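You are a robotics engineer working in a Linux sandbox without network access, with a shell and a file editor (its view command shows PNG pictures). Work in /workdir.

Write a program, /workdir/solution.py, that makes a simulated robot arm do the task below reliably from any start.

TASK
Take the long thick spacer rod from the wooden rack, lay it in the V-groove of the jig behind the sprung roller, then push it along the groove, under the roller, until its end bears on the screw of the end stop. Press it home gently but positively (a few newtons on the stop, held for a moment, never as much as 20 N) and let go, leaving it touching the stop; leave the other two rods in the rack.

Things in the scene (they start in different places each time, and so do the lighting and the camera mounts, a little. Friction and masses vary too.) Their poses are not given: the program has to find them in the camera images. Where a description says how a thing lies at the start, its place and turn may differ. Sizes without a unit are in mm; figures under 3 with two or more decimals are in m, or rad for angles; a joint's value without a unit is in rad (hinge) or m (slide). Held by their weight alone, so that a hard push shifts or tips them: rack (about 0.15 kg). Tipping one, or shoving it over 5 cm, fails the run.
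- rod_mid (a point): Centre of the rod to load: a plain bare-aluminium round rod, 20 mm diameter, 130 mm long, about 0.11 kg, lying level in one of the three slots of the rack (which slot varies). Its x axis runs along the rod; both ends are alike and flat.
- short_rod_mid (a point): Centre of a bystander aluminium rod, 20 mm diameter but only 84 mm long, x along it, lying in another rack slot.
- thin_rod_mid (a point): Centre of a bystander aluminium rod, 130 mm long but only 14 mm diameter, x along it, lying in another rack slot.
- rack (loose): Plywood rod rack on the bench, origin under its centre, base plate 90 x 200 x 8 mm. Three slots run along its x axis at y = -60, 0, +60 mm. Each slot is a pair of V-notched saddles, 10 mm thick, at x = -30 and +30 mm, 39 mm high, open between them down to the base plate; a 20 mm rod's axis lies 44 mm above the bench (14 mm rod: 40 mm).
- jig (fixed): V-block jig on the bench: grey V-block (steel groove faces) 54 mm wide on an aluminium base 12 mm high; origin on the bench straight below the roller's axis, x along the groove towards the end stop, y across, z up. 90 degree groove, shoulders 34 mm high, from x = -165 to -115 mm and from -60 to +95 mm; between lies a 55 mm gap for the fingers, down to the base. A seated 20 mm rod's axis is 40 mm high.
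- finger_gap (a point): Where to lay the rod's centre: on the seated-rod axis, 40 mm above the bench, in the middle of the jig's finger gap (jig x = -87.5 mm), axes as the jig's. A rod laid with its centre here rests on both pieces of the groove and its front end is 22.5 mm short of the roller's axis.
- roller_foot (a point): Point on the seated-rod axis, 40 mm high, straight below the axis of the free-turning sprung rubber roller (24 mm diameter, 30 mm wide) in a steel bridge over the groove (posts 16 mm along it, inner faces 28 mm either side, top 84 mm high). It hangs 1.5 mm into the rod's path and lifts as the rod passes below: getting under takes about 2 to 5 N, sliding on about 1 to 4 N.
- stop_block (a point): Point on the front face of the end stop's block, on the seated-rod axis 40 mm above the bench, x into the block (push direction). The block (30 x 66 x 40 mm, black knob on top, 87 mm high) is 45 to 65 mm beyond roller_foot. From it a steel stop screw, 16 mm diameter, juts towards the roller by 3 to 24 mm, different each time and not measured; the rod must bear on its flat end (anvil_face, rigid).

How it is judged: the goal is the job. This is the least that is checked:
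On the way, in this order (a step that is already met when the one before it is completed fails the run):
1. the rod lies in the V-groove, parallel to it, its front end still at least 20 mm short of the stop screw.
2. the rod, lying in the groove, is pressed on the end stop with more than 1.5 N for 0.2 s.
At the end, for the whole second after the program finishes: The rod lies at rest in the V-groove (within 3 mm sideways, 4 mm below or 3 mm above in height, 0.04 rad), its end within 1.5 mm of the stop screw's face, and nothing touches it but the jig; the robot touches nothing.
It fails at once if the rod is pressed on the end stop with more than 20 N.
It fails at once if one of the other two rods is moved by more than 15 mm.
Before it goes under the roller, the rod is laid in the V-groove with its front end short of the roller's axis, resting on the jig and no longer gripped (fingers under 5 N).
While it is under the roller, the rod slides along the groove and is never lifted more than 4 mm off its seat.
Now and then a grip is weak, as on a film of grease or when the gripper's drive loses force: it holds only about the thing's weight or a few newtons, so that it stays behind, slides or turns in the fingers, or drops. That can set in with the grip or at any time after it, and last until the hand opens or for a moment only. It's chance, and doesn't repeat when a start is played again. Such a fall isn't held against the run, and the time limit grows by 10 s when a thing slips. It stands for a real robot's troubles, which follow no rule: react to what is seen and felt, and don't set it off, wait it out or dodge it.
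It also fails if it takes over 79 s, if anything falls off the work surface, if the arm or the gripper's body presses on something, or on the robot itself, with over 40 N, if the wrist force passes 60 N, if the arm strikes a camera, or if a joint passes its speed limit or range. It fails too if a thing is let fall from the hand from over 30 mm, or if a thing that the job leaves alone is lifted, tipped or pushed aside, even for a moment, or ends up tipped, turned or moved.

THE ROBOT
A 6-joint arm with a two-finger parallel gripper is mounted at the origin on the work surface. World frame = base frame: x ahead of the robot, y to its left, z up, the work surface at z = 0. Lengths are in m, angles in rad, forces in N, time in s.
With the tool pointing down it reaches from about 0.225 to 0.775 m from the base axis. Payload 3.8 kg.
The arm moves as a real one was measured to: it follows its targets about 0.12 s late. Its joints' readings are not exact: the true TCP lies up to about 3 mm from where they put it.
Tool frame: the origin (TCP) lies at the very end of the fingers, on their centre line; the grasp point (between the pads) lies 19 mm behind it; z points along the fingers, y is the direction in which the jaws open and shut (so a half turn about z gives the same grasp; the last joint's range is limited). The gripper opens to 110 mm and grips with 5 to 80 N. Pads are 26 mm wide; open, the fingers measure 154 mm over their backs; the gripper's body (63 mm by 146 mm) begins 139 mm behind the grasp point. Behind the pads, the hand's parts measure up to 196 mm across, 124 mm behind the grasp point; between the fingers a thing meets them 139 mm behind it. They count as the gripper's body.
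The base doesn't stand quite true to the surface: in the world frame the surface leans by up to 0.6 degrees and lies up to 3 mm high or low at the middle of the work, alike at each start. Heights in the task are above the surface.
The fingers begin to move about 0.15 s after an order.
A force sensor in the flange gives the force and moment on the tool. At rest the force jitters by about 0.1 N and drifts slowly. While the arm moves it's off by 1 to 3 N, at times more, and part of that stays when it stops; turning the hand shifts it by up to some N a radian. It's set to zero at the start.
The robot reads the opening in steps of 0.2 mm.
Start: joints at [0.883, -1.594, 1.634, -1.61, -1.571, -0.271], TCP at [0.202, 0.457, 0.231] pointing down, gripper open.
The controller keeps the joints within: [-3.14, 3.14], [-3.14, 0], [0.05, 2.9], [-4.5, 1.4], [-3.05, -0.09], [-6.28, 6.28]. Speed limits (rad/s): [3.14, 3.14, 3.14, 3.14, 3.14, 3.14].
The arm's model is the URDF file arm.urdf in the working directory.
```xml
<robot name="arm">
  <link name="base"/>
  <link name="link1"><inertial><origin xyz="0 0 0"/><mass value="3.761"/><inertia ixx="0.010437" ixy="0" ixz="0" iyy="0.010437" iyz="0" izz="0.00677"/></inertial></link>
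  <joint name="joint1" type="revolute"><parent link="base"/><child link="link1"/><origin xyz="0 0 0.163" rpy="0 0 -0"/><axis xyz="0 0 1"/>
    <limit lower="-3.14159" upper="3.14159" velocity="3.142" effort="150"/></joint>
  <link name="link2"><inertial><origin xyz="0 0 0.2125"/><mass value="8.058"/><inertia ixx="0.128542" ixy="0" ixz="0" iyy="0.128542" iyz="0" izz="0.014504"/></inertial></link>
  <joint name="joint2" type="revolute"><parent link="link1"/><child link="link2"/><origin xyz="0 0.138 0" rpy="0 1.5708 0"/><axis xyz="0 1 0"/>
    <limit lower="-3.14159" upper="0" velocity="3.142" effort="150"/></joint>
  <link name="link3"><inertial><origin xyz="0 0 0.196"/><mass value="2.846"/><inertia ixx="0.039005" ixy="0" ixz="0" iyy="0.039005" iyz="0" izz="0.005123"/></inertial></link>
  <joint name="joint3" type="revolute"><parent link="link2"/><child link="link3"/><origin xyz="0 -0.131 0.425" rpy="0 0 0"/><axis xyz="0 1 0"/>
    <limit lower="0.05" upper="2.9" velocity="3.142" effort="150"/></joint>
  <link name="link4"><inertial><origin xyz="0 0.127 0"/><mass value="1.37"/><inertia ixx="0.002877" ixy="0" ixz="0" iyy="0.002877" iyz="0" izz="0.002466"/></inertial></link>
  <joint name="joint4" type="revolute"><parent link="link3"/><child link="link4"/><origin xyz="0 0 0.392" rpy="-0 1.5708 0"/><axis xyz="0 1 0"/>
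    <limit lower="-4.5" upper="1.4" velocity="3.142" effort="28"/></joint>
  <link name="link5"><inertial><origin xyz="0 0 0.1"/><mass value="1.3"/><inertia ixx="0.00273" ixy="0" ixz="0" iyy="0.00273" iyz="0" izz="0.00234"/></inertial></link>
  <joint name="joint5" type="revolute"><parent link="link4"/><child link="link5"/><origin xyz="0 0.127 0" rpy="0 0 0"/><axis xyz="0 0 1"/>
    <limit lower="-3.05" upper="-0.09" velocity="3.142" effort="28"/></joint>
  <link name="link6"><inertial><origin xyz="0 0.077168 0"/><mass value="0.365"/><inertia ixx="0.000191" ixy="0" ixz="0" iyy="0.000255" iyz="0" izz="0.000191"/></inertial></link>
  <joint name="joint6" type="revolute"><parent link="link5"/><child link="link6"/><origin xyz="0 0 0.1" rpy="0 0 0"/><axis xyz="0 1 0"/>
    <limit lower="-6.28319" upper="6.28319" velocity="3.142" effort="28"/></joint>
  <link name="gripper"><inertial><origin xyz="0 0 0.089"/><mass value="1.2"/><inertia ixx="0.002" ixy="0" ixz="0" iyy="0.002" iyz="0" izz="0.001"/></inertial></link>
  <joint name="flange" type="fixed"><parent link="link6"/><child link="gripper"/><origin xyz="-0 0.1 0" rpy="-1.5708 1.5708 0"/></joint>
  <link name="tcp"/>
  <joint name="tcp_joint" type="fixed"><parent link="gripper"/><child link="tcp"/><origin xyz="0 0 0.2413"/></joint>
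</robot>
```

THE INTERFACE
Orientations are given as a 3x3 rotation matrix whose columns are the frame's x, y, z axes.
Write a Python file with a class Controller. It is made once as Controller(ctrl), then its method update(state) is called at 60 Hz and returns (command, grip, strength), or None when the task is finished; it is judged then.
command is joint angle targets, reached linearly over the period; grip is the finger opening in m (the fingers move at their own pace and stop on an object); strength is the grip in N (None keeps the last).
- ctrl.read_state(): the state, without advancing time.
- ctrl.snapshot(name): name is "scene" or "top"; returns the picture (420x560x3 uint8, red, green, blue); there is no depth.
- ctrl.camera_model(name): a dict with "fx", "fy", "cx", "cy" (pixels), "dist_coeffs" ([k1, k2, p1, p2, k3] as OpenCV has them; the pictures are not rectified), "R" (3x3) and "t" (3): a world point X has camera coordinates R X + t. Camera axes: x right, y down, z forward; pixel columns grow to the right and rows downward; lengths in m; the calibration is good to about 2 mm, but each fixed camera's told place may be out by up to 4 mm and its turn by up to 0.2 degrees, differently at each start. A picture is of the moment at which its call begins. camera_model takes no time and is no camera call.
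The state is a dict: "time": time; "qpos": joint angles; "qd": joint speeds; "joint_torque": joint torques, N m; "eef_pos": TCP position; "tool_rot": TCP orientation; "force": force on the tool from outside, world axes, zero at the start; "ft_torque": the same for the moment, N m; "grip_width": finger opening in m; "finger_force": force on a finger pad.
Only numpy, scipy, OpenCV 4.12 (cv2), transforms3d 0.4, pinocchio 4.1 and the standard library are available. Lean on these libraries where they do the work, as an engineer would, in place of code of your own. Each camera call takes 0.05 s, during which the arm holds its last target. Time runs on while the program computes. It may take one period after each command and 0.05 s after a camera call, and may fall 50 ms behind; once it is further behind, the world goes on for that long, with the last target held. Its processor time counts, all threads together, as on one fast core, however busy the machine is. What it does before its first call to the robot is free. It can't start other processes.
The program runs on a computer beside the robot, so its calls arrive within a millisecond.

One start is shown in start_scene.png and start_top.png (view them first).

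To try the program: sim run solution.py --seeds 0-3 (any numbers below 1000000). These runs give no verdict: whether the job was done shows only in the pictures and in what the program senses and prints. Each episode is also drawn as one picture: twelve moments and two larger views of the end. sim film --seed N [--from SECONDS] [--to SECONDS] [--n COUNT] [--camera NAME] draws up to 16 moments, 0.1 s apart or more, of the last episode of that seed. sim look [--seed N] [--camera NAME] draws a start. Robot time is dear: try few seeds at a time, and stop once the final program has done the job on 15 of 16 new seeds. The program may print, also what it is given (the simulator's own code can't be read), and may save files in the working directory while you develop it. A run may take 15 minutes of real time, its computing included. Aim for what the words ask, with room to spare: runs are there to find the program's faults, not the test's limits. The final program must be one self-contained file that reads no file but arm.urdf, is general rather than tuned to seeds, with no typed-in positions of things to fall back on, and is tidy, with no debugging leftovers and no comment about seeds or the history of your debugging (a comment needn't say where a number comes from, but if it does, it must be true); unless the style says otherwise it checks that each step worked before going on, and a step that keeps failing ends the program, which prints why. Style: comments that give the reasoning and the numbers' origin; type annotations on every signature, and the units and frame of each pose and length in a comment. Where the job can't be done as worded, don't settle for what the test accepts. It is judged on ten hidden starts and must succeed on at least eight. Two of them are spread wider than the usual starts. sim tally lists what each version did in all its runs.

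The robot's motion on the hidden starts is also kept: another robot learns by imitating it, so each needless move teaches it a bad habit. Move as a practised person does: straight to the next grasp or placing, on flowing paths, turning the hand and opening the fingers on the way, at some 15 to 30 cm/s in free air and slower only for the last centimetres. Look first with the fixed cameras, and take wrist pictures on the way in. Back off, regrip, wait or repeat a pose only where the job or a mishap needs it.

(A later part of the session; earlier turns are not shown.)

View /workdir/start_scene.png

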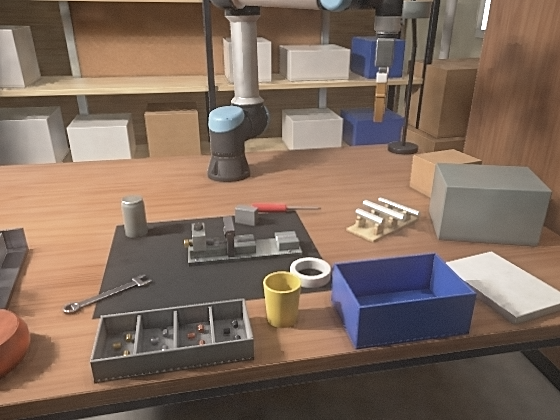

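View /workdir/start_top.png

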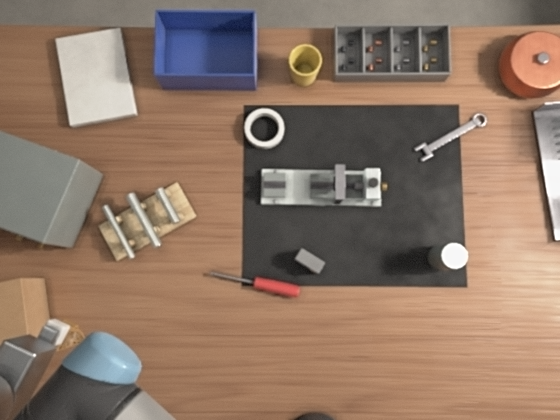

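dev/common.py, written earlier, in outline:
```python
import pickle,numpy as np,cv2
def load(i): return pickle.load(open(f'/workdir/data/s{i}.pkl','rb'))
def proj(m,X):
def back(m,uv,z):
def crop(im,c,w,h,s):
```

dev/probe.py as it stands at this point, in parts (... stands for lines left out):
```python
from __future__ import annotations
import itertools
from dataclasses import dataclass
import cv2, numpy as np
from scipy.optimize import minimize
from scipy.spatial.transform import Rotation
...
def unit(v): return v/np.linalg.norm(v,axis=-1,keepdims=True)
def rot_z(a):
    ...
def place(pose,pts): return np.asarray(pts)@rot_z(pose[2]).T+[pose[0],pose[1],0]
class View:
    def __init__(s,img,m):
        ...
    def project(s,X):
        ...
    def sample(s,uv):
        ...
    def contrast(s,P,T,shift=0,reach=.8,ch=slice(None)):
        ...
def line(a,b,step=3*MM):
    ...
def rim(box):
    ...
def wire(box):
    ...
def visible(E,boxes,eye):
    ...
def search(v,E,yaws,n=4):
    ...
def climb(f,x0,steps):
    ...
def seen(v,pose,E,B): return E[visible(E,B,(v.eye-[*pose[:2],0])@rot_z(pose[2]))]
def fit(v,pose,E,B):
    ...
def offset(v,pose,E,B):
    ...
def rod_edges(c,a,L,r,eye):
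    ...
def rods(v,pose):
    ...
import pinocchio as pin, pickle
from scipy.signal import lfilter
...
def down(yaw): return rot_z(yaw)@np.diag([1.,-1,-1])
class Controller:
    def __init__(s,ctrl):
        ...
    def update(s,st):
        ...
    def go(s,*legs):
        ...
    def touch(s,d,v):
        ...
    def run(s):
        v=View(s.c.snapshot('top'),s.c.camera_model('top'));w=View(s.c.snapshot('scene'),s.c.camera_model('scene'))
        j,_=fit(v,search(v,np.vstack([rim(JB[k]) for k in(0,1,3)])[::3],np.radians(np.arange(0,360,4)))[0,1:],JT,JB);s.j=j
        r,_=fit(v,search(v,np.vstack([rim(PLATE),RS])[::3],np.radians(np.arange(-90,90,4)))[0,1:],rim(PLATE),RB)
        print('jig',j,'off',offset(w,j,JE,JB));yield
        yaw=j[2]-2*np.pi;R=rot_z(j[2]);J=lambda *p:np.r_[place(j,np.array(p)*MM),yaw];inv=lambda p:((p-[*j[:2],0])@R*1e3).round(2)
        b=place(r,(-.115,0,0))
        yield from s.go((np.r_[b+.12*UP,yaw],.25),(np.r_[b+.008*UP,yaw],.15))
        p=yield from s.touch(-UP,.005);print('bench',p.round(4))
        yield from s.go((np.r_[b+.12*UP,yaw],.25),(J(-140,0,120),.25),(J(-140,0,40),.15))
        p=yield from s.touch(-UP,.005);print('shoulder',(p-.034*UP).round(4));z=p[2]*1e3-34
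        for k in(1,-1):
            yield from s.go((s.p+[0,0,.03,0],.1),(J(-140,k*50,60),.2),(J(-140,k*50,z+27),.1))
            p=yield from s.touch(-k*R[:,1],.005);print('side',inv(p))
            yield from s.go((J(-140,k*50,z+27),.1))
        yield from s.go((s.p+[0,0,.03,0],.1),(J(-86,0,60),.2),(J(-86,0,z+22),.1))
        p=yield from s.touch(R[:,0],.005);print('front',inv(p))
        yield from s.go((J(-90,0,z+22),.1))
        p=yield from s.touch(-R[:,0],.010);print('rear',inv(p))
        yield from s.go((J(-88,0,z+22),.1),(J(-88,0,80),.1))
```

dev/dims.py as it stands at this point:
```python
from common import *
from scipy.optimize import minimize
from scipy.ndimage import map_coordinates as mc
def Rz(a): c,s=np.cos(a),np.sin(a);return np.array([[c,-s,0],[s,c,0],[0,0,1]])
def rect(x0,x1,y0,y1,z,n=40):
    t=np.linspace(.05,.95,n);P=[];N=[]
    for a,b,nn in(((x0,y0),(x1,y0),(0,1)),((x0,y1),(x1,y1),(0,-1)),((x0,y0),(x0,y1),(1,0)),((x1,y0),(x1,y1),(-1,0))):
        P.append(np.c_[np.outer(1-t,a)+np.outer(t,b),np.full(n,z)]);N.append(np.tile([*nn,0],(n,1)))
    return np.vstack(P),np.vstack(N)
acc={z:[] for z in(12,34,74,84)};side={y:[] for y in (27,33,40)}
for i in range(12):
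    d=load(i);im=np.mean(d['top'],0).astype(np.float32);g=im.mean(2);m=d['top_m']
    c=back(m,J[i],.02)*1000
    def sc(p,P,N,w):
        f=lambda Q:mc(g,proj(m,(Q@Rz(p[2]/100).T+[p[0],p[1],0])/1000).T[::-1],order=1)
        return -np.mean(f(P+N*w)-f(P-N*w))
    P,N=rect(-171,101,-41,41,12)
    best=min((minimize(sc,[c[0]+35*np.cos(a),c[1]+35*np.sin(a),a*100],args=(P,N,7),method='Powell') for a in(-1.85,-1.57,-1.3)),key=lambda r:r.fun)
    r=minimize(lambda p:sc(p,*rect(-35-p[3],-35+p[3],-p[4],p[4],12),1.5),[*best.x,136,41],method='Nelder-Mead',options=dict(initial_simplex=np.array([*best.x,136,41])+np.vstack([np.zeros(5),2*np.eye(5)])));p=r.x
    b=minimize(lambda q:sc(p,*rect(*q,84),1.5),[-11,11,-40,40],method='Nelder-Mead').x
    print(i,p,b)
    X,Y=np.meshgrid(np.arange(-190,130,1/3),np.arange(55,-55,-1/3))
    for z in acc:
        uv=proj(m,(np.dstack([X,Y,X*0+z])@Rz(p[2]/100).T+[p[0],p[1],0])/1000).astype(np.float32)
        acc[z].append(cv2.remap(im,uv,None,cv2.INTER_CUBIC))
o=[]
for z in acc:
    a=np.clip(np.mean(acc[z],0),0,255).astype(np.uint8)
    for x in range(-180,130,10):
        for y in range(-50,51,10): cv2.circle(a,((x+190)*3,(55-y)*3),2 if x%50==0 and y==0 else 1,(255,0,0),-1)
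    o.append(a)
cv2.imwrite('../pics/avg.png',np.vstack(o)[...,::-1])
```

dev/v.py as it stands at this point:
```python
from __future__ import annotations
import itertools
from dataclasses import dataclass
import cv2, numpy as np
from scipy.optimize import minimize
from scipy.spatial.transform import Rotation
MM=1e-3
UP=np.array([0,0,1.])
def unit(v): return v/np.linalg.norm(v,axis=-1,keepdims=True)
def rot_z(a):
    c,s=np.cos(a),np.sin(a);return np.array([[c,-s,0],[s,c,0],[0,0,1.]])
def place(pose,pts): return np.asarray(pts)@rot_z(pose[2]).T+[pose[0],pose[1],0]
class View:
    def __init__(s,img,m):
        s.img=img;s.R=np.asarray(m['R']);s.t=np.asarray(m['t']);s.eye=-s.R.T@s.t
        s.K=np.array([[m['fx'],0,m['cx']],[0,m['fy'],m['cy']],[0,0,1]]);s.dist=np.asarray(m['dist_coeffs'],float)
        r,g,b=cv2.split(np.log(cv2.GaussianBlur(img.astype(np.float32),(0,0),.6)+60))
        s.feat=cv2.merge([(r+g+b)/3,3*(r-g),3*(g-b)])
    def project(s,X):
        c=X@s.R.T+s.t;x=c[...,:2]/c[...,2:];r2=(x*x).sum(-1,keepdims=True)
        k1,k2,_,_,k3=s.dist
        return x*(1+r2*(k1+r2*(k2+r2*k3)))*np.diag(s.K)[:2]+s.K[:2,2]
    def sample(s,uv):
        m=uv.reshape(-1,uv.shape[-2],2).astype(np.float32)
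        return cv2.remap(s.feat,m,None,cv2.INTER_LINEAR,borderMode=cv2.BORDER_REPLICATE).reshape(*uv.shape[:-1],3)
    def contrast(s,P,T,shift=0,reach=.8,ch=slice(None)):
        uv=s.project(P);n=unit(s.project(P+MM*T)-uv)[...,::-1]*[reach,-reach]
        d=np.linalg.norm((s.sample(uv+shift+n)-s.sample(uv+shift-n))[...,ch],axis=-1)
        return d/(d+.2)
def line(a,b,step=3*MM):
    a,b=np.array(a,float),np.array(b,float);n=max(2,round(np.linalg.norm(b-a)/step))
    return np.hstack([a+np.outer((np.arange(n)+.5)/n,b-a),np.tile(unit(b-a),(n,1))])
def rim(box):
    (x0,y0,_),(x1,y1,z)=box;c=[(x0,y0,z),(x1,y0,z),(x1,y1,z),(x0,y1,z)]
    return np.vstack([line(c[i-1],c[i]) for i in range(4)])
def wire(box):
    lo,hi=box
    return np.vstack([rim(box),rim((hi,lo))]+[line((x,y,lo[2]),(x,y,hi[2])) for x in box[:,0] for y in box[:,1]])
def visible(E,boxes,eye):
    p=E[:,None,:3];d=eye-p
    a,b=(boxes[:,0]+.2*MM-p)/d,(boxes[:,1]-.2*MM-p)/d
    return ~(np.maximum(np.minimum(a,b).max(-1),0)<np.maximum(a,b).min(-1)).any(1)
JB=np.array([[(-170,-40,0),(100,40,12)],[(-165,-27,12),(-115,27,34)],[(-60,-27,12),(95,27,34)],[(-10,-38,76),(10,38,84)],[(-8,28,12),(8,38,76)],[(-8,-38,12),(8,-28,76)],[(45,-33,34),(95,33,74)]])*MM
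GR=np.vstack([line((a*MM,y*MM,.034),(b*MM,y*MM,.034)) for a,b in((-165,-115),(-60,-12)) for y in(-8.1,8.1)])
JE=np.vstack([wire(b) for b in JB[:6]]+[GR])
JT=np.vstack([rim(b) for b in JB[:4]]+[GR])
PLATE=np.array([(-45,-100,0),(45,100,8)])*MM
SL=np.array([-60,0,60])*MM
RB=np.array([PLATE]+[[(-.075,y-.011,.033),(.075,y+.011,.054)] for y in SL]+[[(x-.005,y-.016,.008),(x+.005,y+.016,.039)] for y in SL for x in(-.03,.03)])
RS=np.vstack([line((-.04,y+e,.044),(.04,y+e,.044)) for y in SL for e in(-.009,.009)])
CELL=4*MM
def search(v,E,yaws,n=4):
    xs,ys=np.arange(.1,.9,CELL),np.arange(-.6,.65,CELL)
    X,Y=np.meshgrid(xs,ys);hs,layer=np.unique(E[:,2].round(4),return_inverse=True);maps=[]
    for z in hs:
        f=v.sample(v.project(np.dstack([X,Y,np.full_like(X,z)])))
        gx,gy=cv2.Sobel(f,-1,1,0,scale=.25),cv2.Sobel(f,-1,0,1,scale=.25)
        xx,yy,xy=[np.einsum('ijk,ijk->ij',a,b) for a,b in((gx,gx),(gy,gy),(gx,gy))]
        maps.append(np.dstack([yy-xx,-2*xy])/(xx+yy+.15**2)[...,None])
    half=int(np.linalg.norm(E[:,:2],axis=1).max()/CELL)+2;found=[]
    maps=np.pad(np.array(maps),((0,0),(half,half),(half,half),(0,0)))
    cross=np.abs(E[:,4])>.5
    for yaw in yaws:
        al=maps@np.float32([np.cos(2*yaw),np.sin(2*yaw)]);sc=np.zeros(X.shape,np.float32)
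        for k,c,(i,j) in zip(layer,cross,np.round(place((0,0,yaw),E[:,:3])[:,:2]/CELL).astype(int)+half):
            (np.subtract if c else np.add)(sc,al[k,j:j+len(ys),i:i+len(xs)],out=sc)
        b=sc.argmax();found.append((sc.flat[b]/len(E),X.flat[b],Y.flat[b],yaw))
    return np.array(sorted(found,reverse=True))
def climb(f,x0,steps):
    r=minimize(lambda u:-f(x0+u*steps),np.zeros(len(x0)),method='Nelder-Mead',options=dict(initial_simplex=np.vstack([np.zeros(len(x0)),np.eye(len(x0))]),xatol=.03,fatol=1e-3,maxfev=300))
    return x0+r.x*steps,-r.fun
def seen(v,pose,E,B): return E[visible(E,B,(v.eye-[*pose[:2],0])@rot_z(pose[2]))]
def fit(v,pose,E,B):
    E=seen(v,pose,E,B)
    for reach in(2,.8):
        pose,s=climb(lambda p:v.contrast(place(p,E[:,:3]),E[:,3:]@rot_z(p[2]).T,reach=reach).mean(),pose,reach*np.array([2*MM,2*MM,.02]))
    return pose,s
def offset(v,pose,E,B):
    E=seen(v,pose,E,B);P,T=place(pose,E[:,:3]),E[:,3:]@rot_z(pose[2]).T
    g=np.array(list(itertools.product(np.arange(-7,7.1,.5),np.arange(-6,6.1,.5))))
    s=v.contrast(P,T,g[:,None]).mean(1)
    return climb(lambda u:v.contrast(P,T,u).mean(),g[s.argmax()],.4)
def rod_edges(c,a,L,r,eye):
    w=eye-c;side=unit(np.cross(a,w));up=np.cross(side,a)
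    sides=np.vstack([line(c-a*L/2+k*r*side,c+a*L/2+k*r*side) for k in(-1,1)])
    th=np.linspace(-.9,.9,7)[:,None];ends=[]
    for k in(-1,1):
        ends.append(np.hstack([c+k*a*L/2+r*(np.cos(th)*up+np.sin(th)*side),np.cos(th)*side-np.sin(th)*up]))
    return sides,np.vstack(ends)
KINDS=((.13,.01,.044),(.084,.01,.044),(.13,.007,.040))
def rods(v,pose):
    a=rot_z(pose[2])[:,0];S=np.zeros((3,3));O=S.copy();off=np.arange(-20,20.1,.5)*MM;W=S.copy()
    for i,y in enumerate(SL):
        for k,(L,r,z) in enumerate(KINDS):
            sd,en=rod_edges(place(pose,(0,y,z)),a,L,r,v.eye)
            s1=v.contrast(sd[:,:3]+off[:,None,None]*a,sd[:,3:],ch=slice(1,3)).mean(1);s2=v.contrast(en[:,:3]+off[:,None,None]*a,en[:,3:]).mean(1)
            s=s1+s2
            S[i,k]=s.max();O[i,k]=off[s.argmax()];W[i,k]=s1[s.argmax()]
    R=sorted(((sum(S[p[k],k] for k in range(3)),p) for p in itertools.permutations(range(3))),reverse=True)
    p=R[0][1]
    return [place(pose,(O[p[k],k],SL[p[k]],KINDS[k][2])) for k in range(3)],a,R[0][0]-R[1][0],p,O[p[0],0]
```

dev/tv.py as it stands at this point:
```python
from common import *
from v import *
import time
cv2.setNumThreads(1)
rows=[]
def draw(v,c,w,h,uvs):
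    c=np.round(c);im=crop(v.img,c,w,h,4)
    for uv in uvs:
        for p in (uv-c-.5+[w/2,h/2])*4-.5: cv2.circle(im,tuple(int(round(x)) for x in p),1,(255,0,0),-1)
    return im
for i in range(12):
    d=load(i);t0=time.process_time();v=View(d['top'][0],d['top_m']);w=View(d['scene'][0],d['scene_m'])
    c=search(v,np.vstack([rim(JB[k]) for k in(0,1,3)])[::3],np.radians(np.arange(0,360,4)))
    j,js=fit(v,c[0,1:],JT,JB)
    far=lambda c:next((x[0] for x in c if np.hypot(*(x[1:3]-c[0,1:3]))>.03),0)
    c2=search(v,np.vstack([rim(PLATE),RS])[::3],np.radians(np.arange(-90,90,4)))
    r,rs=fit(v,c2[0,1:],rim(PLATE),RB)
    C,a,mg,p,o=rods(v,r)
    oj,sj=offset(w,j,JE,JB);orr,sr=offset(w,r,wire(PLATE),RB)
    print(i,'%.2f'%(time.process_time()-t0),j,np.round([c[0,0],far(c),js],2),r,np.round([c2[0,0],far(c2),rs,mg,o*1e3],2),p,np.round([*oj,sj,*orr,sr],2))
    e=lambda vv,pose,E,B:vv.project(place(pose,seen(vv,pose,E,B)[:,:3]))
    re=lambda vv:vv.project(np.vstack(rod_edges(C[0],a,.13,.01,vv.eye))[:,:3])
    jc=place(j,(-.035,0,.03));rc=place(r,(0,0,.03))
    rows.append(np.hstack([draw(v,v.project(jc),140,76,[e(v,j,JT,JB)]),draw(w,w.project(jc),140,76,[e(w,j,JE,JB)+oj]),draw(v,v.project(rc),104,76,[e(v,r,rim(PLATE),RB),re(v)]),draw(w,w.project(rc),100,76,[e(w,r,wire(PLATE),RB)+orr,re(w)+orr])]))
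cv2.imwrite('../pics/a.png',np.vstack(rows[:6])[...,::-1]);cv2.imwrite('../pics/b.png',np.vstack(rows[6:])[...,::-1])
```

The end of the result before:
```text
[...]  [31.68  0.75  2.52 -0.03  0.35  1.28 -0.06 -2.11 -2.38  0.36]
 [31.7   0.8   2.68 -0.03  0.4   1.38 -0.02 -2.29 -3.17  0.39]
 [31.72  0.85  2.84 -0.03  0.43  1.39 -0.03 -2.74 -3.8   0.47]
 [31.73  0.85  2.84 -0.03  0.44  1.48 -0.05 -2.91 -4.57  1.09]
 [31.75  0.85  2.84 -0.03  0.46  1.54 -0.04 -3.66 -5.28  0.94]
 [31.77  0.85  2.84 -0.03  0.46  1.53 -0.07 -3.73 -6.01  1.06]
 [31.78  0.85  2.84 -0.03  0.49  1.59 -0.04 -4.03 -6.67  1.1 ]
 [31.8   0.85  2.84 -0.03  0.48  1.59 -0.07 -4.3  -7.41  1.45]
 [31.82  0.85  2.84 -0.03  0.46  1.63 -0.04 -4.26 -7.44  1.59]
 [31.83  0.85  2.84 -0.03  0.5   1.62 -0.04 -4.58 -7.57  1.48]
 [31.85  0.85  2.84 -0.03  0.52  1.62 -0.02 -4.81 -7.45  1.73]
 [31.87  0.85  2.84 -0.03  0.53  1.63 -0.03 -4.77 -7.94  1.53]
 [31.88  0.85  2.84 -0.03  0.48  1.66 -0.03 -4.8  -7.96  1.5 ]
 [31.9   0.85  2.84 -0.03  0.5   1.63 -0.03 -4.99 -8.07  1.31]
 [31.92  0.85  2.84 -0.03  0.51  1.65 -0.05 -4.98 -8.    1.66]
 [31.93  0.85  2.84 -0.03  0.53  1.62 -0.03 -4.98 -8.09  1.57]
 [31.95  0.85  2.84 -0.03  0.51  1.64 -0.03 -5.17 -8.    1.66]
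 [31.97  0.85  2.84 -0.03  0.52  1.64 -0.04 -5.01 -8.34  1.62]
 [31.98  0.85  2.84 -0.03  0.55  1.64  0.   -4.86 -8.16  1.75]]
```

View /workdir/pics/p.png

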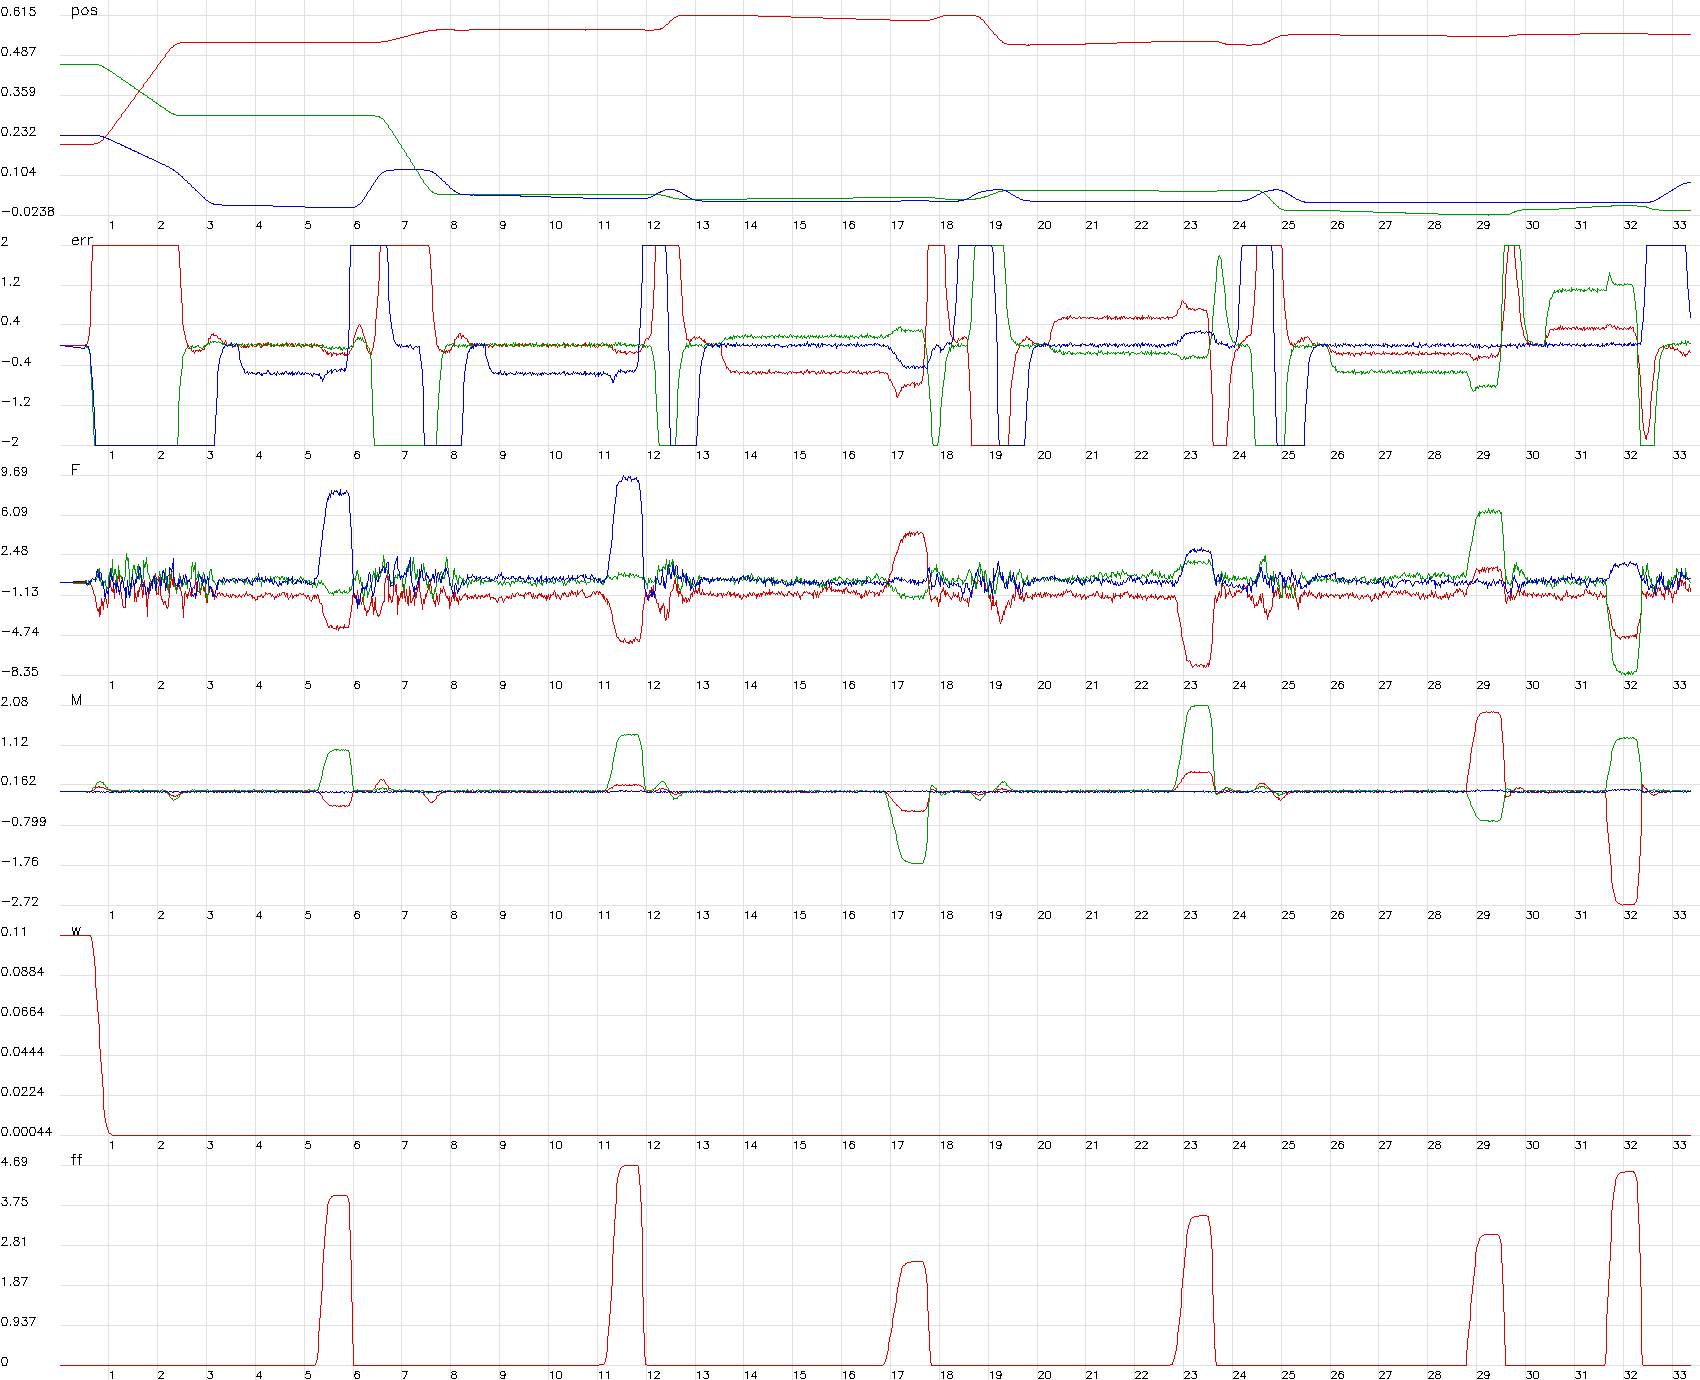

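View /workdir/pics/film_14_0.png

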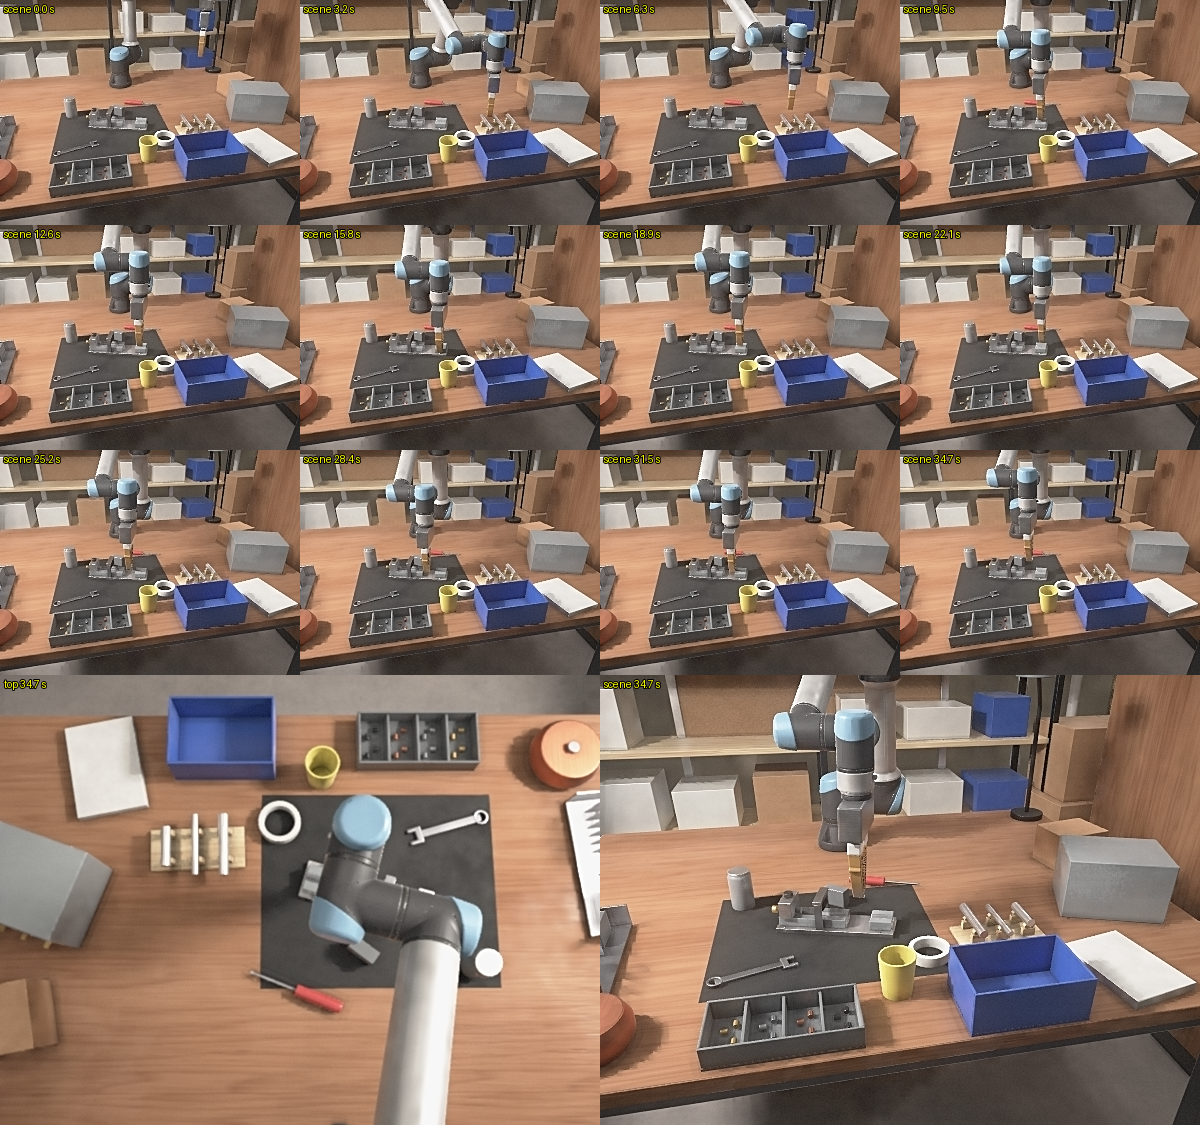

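```bash
cd /workdir; python3 - <<'E'
s=open('dev/probe.py').read()
s=s[:s.index("        b=place(r,(-.115")]+'''        for b in [np.array(x) for x in((.28,.22,0),(.64,.3,0),(.55,.1,0),place(j,(-.0875,0,.012)),(.58,-.45,0),(.27,-.25,0))]:
            yield from s.go((np.r_[s.p[:2],.16,s.p[3]],.25),(np.r_[b+.16*UP,yaw],.3),(np.r_[b+.005*UP,yaw],.2))
            p=yield from s.touch(-UP,.006);print('bench',(p-b[2]*UP).round(4).tolist())
        yield from s.go((s.p+[0,0,.03,0],.1))
'''
open('dev/probe2.py','w').write(s)
E
sim run dev/probe2.py --seeds 3;sim run dev/probe2.py --seeds 11
```

```text
seed 3: ran (32.32 s, 0.29 s of it while the program computed)
  peaks (forces smoothed over 0.04 s; joint_speed as a share of its limit): {'wrist_N': 12.95, 'joint_speed': 0.43}
  printed:
    jig [ 0.61860726 -0.20316376  4.75496427] off (array([0.91578369, 1.97161255]), np.float64(0.45991194248199463))
    bench [0.2801, 0.22, -0.001]
    bench [0.6401, 0.3001, 0.0003]
    bench [0.5501, 0.1, -0.0012]
    bench [0.615, -0.1158, -0.003]
    bench [0.5801, -0.4501, -0.0053]
    bench [0.27, -0.2501, -0.0045]
seed 3 drawn, picture: /workdir/pics/film_15_3.png
1 run
seed 11: ran (32.47 s, 0.35 s of it while the program computed)
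  peaks (forces smoothed over 0.04 s; joint_speed as a share of its limit): {'wrist_N': 13.64, 'joint_speed': 0.32}
  printed:
    jig [ 0.42239143 -0.05458592  4.42869826] off (array([-0.82623901,  1.51824951]), np.float64(0.4707098603248596))
    bench [0.2801, 0.22, -0.001]
    bench [0.6401, 0.3, 0.0004]
    bench [0.5501, 0.1, -0.0012]
    bench [0.447, 0.0294, -0.0022]
    bench [0.5801, -0.4501, -0.0053]
    bench [0.27, -0.25, -0.0045]
seed 11 drawn, picture: /workdir/pics/film_16_11.png
1 run
```

```bash
cd /workdir; cat > dev/p1_vision.py <<'E'
"""Load the long thick rod into the V-block jig and push it home against the stop screw.

The jig and the rack are found by fitting their edges to the fixed cameras' pictures. That
leaves a few mm of error, which touch removes: the hand centres itself on the rod as it
closes, lets the groove guide the rod to its seat, and finds the stop by the rise in force.

Units are m, rad, N and s. Frames:
  world  the robot's base frame;
  bench  the world frame tilted and shifted so that the work surface is z = 0. Every point
         and pose is in this frame unless its comment names another;
  jig, rack  as in the task description.
"""
from __future__ import annotations

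import itertools
from dataclasses import dataclass
from typing import Any, Callable, Generator, Iterator

import cv2
import numpy as np
import pinocchio as pin
from numpy.typing import ArrayLike
from scipy.optimize import minimize

Array = np.ndarray
Steps = Generator[None, None, Any]  # a behaviour; it yields once per control period

MM = 1e-3  # m
DT = 1 / 60  # s, control period
UP = np.array([0.0, 0.0, 1.0])

# Bench frame in the world frame (rad, m). The base's lean is alike at each start; touching
# the surface with the fingertips gave the plane z = -0.003 + 0.002 x + 0.0074 y.
BENCH = pin.SE3(pin.exp3(np.array([0.0074, -0.002, 0.0])), -3 * MM * UP)

# Sizes in m, from the task description.
ROD_LENGTH, ROD_RADIUS = 130 * MM, 10 * MM
# Length, radius and axis height in the rack: the rod to load, the short and the thin one.
ROD_KINDS = MM * np.array([(130, 10, 44), (84, 10, 44), (130, 7, 40)])
SLOTS = MM * np.array([-60, 0, 60])  # rack y
GAP_X, SEAT_Z = -87.5 * MM, 40 * MM  # jig x and z of the centre of the laid rod
BLOCK_NEAR, BLOCK_FAR = 45 * MM, 65 * MM  # jig x, range of the stop block's front face
SCREW_MIN, SCREW_MAX = 3 * MM, 24 * MM  # how far the stop screw may jut from that face
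PAD_HALF_WIDTH = 13 * MM  # along tool x
GRASP_DEPTH = 19 * MM  # from the fingertips to the middle of the pads

# Solids as boxes (low corner, high corner), m, each in its own frame. The outlines of the
# jig's base and bridge and the saddles' width come from pictures, the rest from the task.
JIG_BOXES = MM * np.array([
    [(-170, -40, 0), (100, 40, 12)],  # base
    [(-165, -27, 12), (-115, 27, 34)],  # rear V-block
    [(-10, -38, 76), (10, 38, 84)],  # top of the bridge
    [(-60, -27, 12), (95, 27, 34)],  # front V-block
    [(-8, 28, 12), (8, 38, 76)],  # left post
    [(-8, -38, 12), (8, -28, 76)],  # right post
    [(45, -33, 34), (95, 33, 74)],  # wherever the stop block may be: it only hides edges
])
STOP_BLOCK = MM * np.array([(0, -33, 34), (30, 33, 74)])  # jig axes, x from its front face
RACK_BOXES = np.array(
    [MM * np.array([(-45, -100, 0), (45, 100, 8)])]  # plate, then saddles, then rods
    + [MM * np.array([(x - 5, -16, 8), (x + 5, 16, 39)]) + (0, y, 0)
       for y in SLOTS for x in (-30, 30)]
    + [MM * np.array([(-75, -11, 33), (75, 11, 54)]) + (0, y, 0) for y in SLOTS])


class Mishap(Exception):
    """A step went wrong in a way that a fresh grasp may put right."""


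class Failure(Exception):
    """The job cannot go on."""


@dataclass
class Rod:
    """Where the rod lies."""
    centre: Array  # m, bench frame
    axis: Array  # unit vector, bench frame; its sign means nothing


# ---------------------------------------------------------------------------- geometry
# A "placement" is (x, y, yaw) of a thing standing on the bench: m, m, rad, bench frame.
# "Edges" are rows of a point on an edge (m) followed by the edge's unit direction.

def unit(vectors: Array) -> Array:
    """The vectors scaled to length one."""
    return vectors / np.linalg.norm(vectors, axis=-1, keepdims=True)


def rot_z(angle: float) -> Array:
    """Rotation matrix for an angle (rad) about the vertical."""
    return pin.exp3(angle * UP)


def to_bench(placement: ArrayLike, points: ArrayLike) -> Array:
    """Points (m) from a thing's own frame to the bench frame."""
    return np.asarray(points) @ rot_z(placement[2]).T + (placement[0], placement[1], 0)


def to_local(placement: Array, points: Array) -> Array:
    """Points (m) from the bench frame to a thing's own frame."""
    return (points - (placement[0], placement[1], 0)) @ rot_z(placement[2])


def placed_edges(placement: ArrayLike, edges: Array) -> Array:
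    """Edges from a thing's own frame to the bench frame."""
    return np.hstack([to_bench(placement, edges[:, :3]), edges[:, 3:] @ rot_z(placement[2]).T])


def line(start: ArrayLike, end: ArrayLike) -> Array:
    """Edges between two points (m), one every 3 mm, which is a little over a pixel."""
    span = np.subtract(end, start)
    count = max(2, round(np.linalg.norm(span) / (3 * MM)))
    points = start + np.outer((np.arange(count) + 0.5) / count, span)
    return np.hstack([points, np.tile(unit(span), (count, 1))])


def rim(box: Array) -> Array:
    """Edges round a box at the height of its second corner."""
    (x0, y0, _), (x1, y1, z) = box
    corners = [(x0, y0, z), (x1, y0, z), (x1, y1, z), (x0, y1, z)]
    return np.vstack([line(corners[i - 1], corners[i]) for i in range(4)])


def wireframe(box: Array) -> Array:
    """All twelve edges of a box."""
    uprights = [line((x, y, box[0, 2]), (x, y, box[1, 2])) for x in box[:, 0] for y in box[:, 1]]
    return np.vstack([rim(box), rim(box[::-1]), *uprights])


def unhidden(edges: Array, boxes: Array, eye: Array) -> Array:
    """The edges whose line of sight to the eye (m, the boxes' frame) crosses no box."""
    points = edges[:, None, :3]
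    skin = 0.2 * MM  # keeps a box from hiding the edges on its near side
    low = (boxes[:, 0] + skin - points) / (eye - points)
    high = (boxes[:, 1] - skin - points) / (eye - points)
    enter, leave = np.minimum(low, high).max(-1), np.maximum(low, high).min(-1)
    return edges[(np.maximum(enter, 0) >= leave).all(1)]


def rod_outline(rod: Rod, length: float, radius: float, eye: Array) -> tuple[Array, Array]:
    """Edges of the sides, and of the ends, of a rod seen from the eye (m, bench frame)."""
    side = unit(np.cross(rod.axis, eye - rod.centre))
    facing = np.cross(side, rod.axis)
    back, front = rod.centre - rod.axis * length / 2, rod.centre + rod.axis * length / 2
    sides = [line(back + r * side, front + r * side) for r in (-radius, radius)]
    arc = np.linspace(-0.9, 0.9, 7)[:, None]  # rad, the part of each rim that faces the eye
    ends = [np.hstack([end + radius * (np.cos(arc) * facing + np.sin(arc) * side),
                       np.cos(arc) * side - np.sin(arc) * facing]) for end in (back, front)]
    return np.vstack(sides), np.vstack(ends)


# The lips of the groove, jig frame. A 90 degree V that holds the rod's axis at 40 mm has its
# apex at 25.9 mm, so it meets the 34 mm shoulders 8.1 mm either side of the axis.
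GROOVE_EDGES = np.vstack([line(MM * np.array([x0, y, 34]), MM * np.array([x1, y, 34]))
                          for x0, x1 in ((-165, -115), (-60, -12)) for y in (-8.1, 8.1)])


# ------------------------------------------------------------------------------ vision

class View:
    """One picture with its camera's model."""

    def __init__(self, picture: Array, model: dict[str, Any]) -> None:
        self.pose = pin.SE3(np.array(model["R"]), np.array(model["t"])) * BENCH  # bench to camera
        self.eye = self.pose.inverse().translation.copy()  # m, bench frame
        self.focal = np.array([model["fx"], model["fy"]])  # pixels
        self.centre = np.array([model["cx"], model["cy"]])  # pixels
        self.distortion = model["dist_coeffs"]
        # Brightness and two colour channels. On a log scale, steps hardly depend on the
        # lighting; adding 60 grey levels keeps the noise in dark parts from counting.
        smooth = cv2.GaussianBlur(picture.astype(np.float32), (0, 0), 0.6)
        red, green, blue = cv2.split(np.log(smooth + 60))
        self.features = cv2.merge([(red + green + blue) / 3, 3 * (red - green), 3 * (green - blue)])

    def project(self, points: Array) -> Array:
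        """Pixels of points (m). OpenCV's lens model, without projectPoints' costly Jacobian."""
        seen = points @ self.pose.rotation.T + self.pose.translation
        x, y = seen[..., 0] / seen[..., 2], seen[..., 1] / seen[..., 2]
        k1, k2, p1, p2, k3 = self.distortion
        r2 = x * x + y * y
        gain = 1 + r2 * (k1 + r2 * (k2 + r2 * k3)) + 2 * (p1 * y + p2 * x)
        return np.stack([x * gain + p2 * r2, y * gain + p1 * r2], -1) * self.focal + self.centre

    def sample(self, pixels: Array) -> Array:
        """The three features at fractional pixels."""
        grid = pixels.reshape(-1, pixels.shape[-2], 2).astype(np.float32)
        values = cv2.remap(self.features, grid, None, cv2.INTER_LINEAR,
                           borderMode=cv2.BORDER_REPLICATE)
        return values.reshape(*pixels.shape[:-1], 3)

    def contrast(self, edges: Array, shift: ArrayLike = 0.0, reach: float = 0.8) -> Array:
        """How plainly the edges show (0 to 1) when moved by `shift` pixels.

        The step is taken over `reach` pixels either side. Its sign is ignored and its size
        saturates, because bare metal can look anything from black to white.
        """
        pixels = self.project(edges[..., :3])
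        along = unit(self.project(edges[..., :3] + MM * edges[..., 3:]) - pixels)
        across = along[..., ::-1] * (reach, -reach)
        step = self.sample(pixels + shift + across) - self.sample(pixels + shift - across)
        size = np.linalg.norm(step, axis=-1)
        return (size / (size + 0.2)).mean(-1)

    def colour(self, points: Array) -> Array:
        """How far from grey the picture is at the points (m): small on metal, large on wood."""
        return np.linalg.norm(self.sample(self.project(points))[..., 1:], axis=-1)


def climb(score: Callable[[Array], float], start: Array, steps: ArrayLike) -> tuple[Array, float]:
    """The local maximum of `score` near `start`, and its value; `steps` sets the scale."""
    size = len(start)
    result = minimize(lambda u: -score(start + u * steps), np.zeros(size), method="Nelder-Mead",
                      options={"initial_simplex": np.eye(size + 1, size, -1),
                               "xatol": 0.03, "fatol": 1e-3, "maxfev": 300})
    return start + result.x * steps, -result.fun


def search(view: View, edges: Array, yaws: Array) -> Array:
    """Rough placement of a thing within the arm's reach, trying the given yaws (rad).

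    Its edges (own frame) are level and run along x or y. The picture is redrawn on a level
    grid at each of their heights, where they vote for the cells whose gradients agree.
    """
    cell = 4 * MM
    xs, ys = np.meshgrid(np.arange(0.1, 0.9, cell), np.arange(-0.6, 0.65, cell))
    heights, layers = np.unique(edges[:, 2].round(4), return_inverse=True)
    border = int(np.linalg.norm(edges[:, :2], axis=1).max() / cell) + 2  # cells
    fields = []
    for z in heights:
        flat = view.sample(view.project(np.dstack([xs, ys, np.full_like(xs, z)])))
        gx, gy = cv2.Sobel(flat, -1, 1, 0, scale=0.25), cv2.Sobel(flat, -1, 0, 1, scale=0.25)
        xx, yy, xy = (np.einsum("ijk,ijk->ij", a, b) for a, b in ((gx, gx), (gy, gy), (gx, gy)))
        # Cosine and sine of twice the edge's direction, fading out for faint wood grain.
        fields.append(np.dstack([yy - xx, -2 * xy]) / (xx + yy + 0.15 ** 2)[..., None])
    padded = np.pad(fields, ((0, 0), (border, border), (border, border), (0, 0)))
    found = []
    for yaw in yaws:
        along_x = padded @ np.float32([np.cos(2 * yaw), np.sin(2 * yaw)])
        cells = np.round(to_bench((0, 0, yaw), edges[:, :3])[:, :2] / cell).astype(int) + border
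        votes = np.zeros(xs.shape, np.float32)
        for edge, layer, (i, j) in zip(edges, layers, cells):
            vote = np.add if abs(edge[3]) > 0.5 else np.subtract
            vote(votes, along_x[layer, j:j + xs.shape[0], i:i + xs.shape[1]], out=votes)
        best = votes.argmax()
        found.append((votes.flat[best], xs.flat[best], ys.flat[best], yaw))
    return np.array(max(found)[1:])


def refine(view: View, placement: Array, edges: Array, boxes: Array, name: str) -> Array:
    """Placement to a fraction of a pixel, from the edges that the thing itself doesn't hide."""
    edges = unhidden(edges, boxes, to_local(placement, view.eye))
    for reach in (2.0, 0.8):  # pixels: first wide to catch the edges, then sharp
        placement, score = climb(lambda p: view.contrast(placed_edges(p, edges), reach=reach),
                                 placement, reach * np.array([2 * MM, 2 * MM, 0.02]))
    if score < 0.3:  # true fits score about 0.5
        raise Failure(f"the {name} is not to be seen in the top picture")
    return placement


def find_jig(top: View, scene: View) -> Array:
    """The jig's placement. Also shifts both views' models so that they agree on it."""
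    rims = [rim(box) for box in JIG_BOXES[:4]]
    jig = search(top, np.vstack(rims[:3])[::3], np.radians(np.arange(-180, 180, 4)))
    jig = refine(top, jig, np.vstack([*rims, GROOVE_EDGES]), JIG_BOXES, "jig")

    edges = np.vstack([*map(wireframe, JIG_BOXES[:-1]), GROOVE_EDGES])
    edges = placed_edges(jig, unhidden(edges, JIG_BOXES, to_local(jig, scene.eye)))
    # The two mounts' stated errors add up to at most about 7 pixels.
    shifts = np.array(list(itertools.product(np.arange(-7, 7.1, 0.7), repeat=2)))
    shift, score = climb(lambda s: scene.contrast(edges, s),
                         shifts[scene.contrast(edges, shifts[:, None]).argmax()], 0.4)
    if score < 0.3 or np.abs(shift).max() > 6:  # hidden from the front: trust the top alone
        return jig
    # Both cameras err by about as many pixels, so least squares shares out the difference.
    probes = to_bench(jig, (GAP_X, 0, SEAT_Z)) + MM * np.eye(3, 3, -1)
    top_rate, scene_rate = ((pixels[1:] - pixels[0]).T / MM
                            for pixels in (top.project(probes), scene.project(probes)))
    move = np.linalg.lstsq(np.vstack([top_rate, scene_rate]), np.r_[0, 0, shift], rcond=None)[0]
    top.centre -= top_rate @ move
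    scene.centre += shift - scene_rate @ move
    return jig + np.r_[move, 0]


def best_slide(view: View, edges: Array, direction: Array, offsets: Array) -> tuple[float, float]:
    """The offset (m) along a direction at which the edges show best, and their contrast."""
    scores = view.contrast(edges + offsets[:, None, None] * np.r_[direction, 0, 0, 0])
    return offsets[scores.argmax()], scores.max()


def find_anvil_range(top: View, jig: Array) -> tuple[float, float]:
    """Least and greatest jig x (m) of the stop screw's face, from where its block is seen."""
    face, score = best_slide(top, placed_edges(jig, rim(STOP_BLOCK)), rot_z(jig[2])[:, 0],
                             np.linspace(BLOCK_NEAR, BLOCK_FAR, 41))
    near, far = (face, face) if score > 0.4 else (BLOCK_NEAR, BLOCK_FAR)
    return near - SCREW_MAX, far - SCREW_MIN


def find_rack(top: View) -> Array:
    """The rack's placement (a half turn makes no difference), its three rods still in it."""
    plate = rim(RACK_BOXES[0])
    rods = [line((-40 * MM, y + r, 44 * MM), (40 * MM, y + r, 44 * MM))
            for y in SLOTS for r in (-9 * MM, 9 * MM)]  # near enough to any of the three
    rack = search(top, np.vstack([plate, *rods])[::3], np.radians(np.arange(-90, 90, 4)))
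    return refine(top, rack, plate, RACK_BOXES, "rack")


def find_racked_rod(top: View, rack: Array) -> Rod:
    """The rod to load, from the best way of dealing the three rods out to the three slots."""
    axis = rot_z(rack[2])[:, 0]
    scores, rods = np.zeros((3, 3)), {}
    for kind, slot in itertools.product(range(3), repeat=2):
        length, radius, height = ROD_KINDS[kind]
        rod = Rod(to_bench(rack, (0, SLOTS[slot], height)), axis)
        ends = rod_outline(rod, length, radius, top.eye)[1]
        offset, end_score = best_slide(top, ends, axis, MM * np.arange(-25, 25.1, 0.5))
        rods[kind, slot] = rod = Rod(rod.centre + offset * axis, axis)
        # A highlight makes a thick rod look thin, so thickness is judged by colour alone:
        # grey a pixel inside the outline, wood a pixel outside it.
        inside, outside = (top.colour(rod_outline(rod, length, radius + d, top.eye)[0][:, :3]).mean()
                           for d in (-2 * MM, 2 * MM))
        scores[kind, slot] = end_score + 2 * (outside - inside)
    slots = max(itertools.permutations(range(3)), key=lambda deal: scores[range(3), deal].sum())
    return rods[0, slots[0]]
E
cat > dev/tv2.py <<'E'
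from common import *
import re,time,glob,sys
src=open('p1_vision.py').read().replace("    return rods[0, slots[0]]","    v=sorted(scores[range(3),d].sum() for d in itertools.permutations(range(3)));print(slots,'margin %.2f'%(v[-1]-v[-2]),scores[range(3),slots],end=' ')\n    return rods[0, slots[0]]").replace("    near, far = (face","    print('blk %.1f %.2f'%(face*1e3,score),end=' ')\n    near, far = (face").replace("    top.centre -=","    print('sh',shift.round(1),'%.2f'%score,(move*1e3).round(1),end=' ')\n    top.centre -=")
exec(src)
ims=[]
for i in range(12):
    d=load(i);t=time.process_time();v=View(d['top'][0],d['top_m']);w=View(d['scene'][0],d['scene_m'])
    j=find_jig(v,w);a=find_anvil_range(v,j);r=find_rack(v);rod=find_racked_rod(v,r);print('%.2f'%(time.process_time()-t))
    uv=v.project(to_bench(j,rim(STOP_BLOCK)[:,:3]+[a[0]+.024,0,0]));c=uv.mean(0).round();im=crop(d['top'][0],c,60,50,5)
    for p in (uv-c-.5+[30,25])*5-.5: cv2.circle(im,tuple(int(round(x)) for x in p),1,(255,0,0),-1)
    ims.append(im)
cv2.imwrite('../pics/a.png',np.vstack([np.hstack(ims[k:k+4]) for k in(0,4,8)])[...,::-1])
E
cd dev; python3 tv2.py
```

View /workdir/pics/a.png

```text
sh [-0.8 -2.5] 0.39 [-2.1 -0.5] blk 62.0 0.57 (0, 2, 1) margin 0.28 [1.071  1.0049 1.1562] 0.41
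sh [-3.3  2.7] 0.56 [ 2.1 -4.1] blk 51.0 0.59 (1, 0, 2) margin 0.17 [0.8641 0.7588 0.8825] 0.40
sh [1.2 0.6] 0.39 [0.5 1.2] blk 58.0 0.60 (1, 2, 0) margin 0.20 [1.0033 0.9144 1.0523] 0.42
sh [1.1 0.9] 0.47 [1. 1.] blk 47.5 0.53 (0, 2, 1) margin 0.17 [0.8537 0.8189 0.9416] 0.39
sh [0.1 0.2] 0.41 [0.2 0.1] blk 57.5 0.57 (0, 2, 1) margin 0.15 [0.9333 0.952  1.0114] 0.40
sh [-1.3  1. ] 0.46 [ 0.8 -1.6] blk 45.0 0.49 (1, 2, 0) margin 0.17 [0.8646 0.793  0.8625] 0.40
sh [-0.1  1.1] 0.45 [ 1.  -0.2] blk 65.0 0.61 (0, 1, 2) margin 0.17 [0.8987 0.9152 0.9818] 0.40
sh [ 1.  -0.4] 0.43 [-0.1  1.1] blk 52.0 0.51 (2, 0, 1) margin 0.21 [1.0333 1.0157 1.0869] 0.36
sh [1.3 2.2] 0.44 [2.2 1.1] blk 63.0 0.59 (0, 1, 2) margin 0.23 [0.9134 0.9921 1.0535] 0.37
sh [ 0.1 -0.3] 0.45 [-0.2  0.1] blk 59.5 0.52 (0, 2, 1) margin 0.17 [1.0039 0.8893 1.178 ] 0.38
sh [1.9 1.5] 0.38 [1.6 1.9] blk 55.5 0.61 (2, 1, 0) margin 0.15 [0.9581 0.8536 1.0104] 0.41
sh [-0.8  0.7] 0.47 [ 0.4 -0.9] blk 48.0 0.47 (1, 0, 2) margin 0.22 [0.95   0.7774 1.0352] 0.38
```

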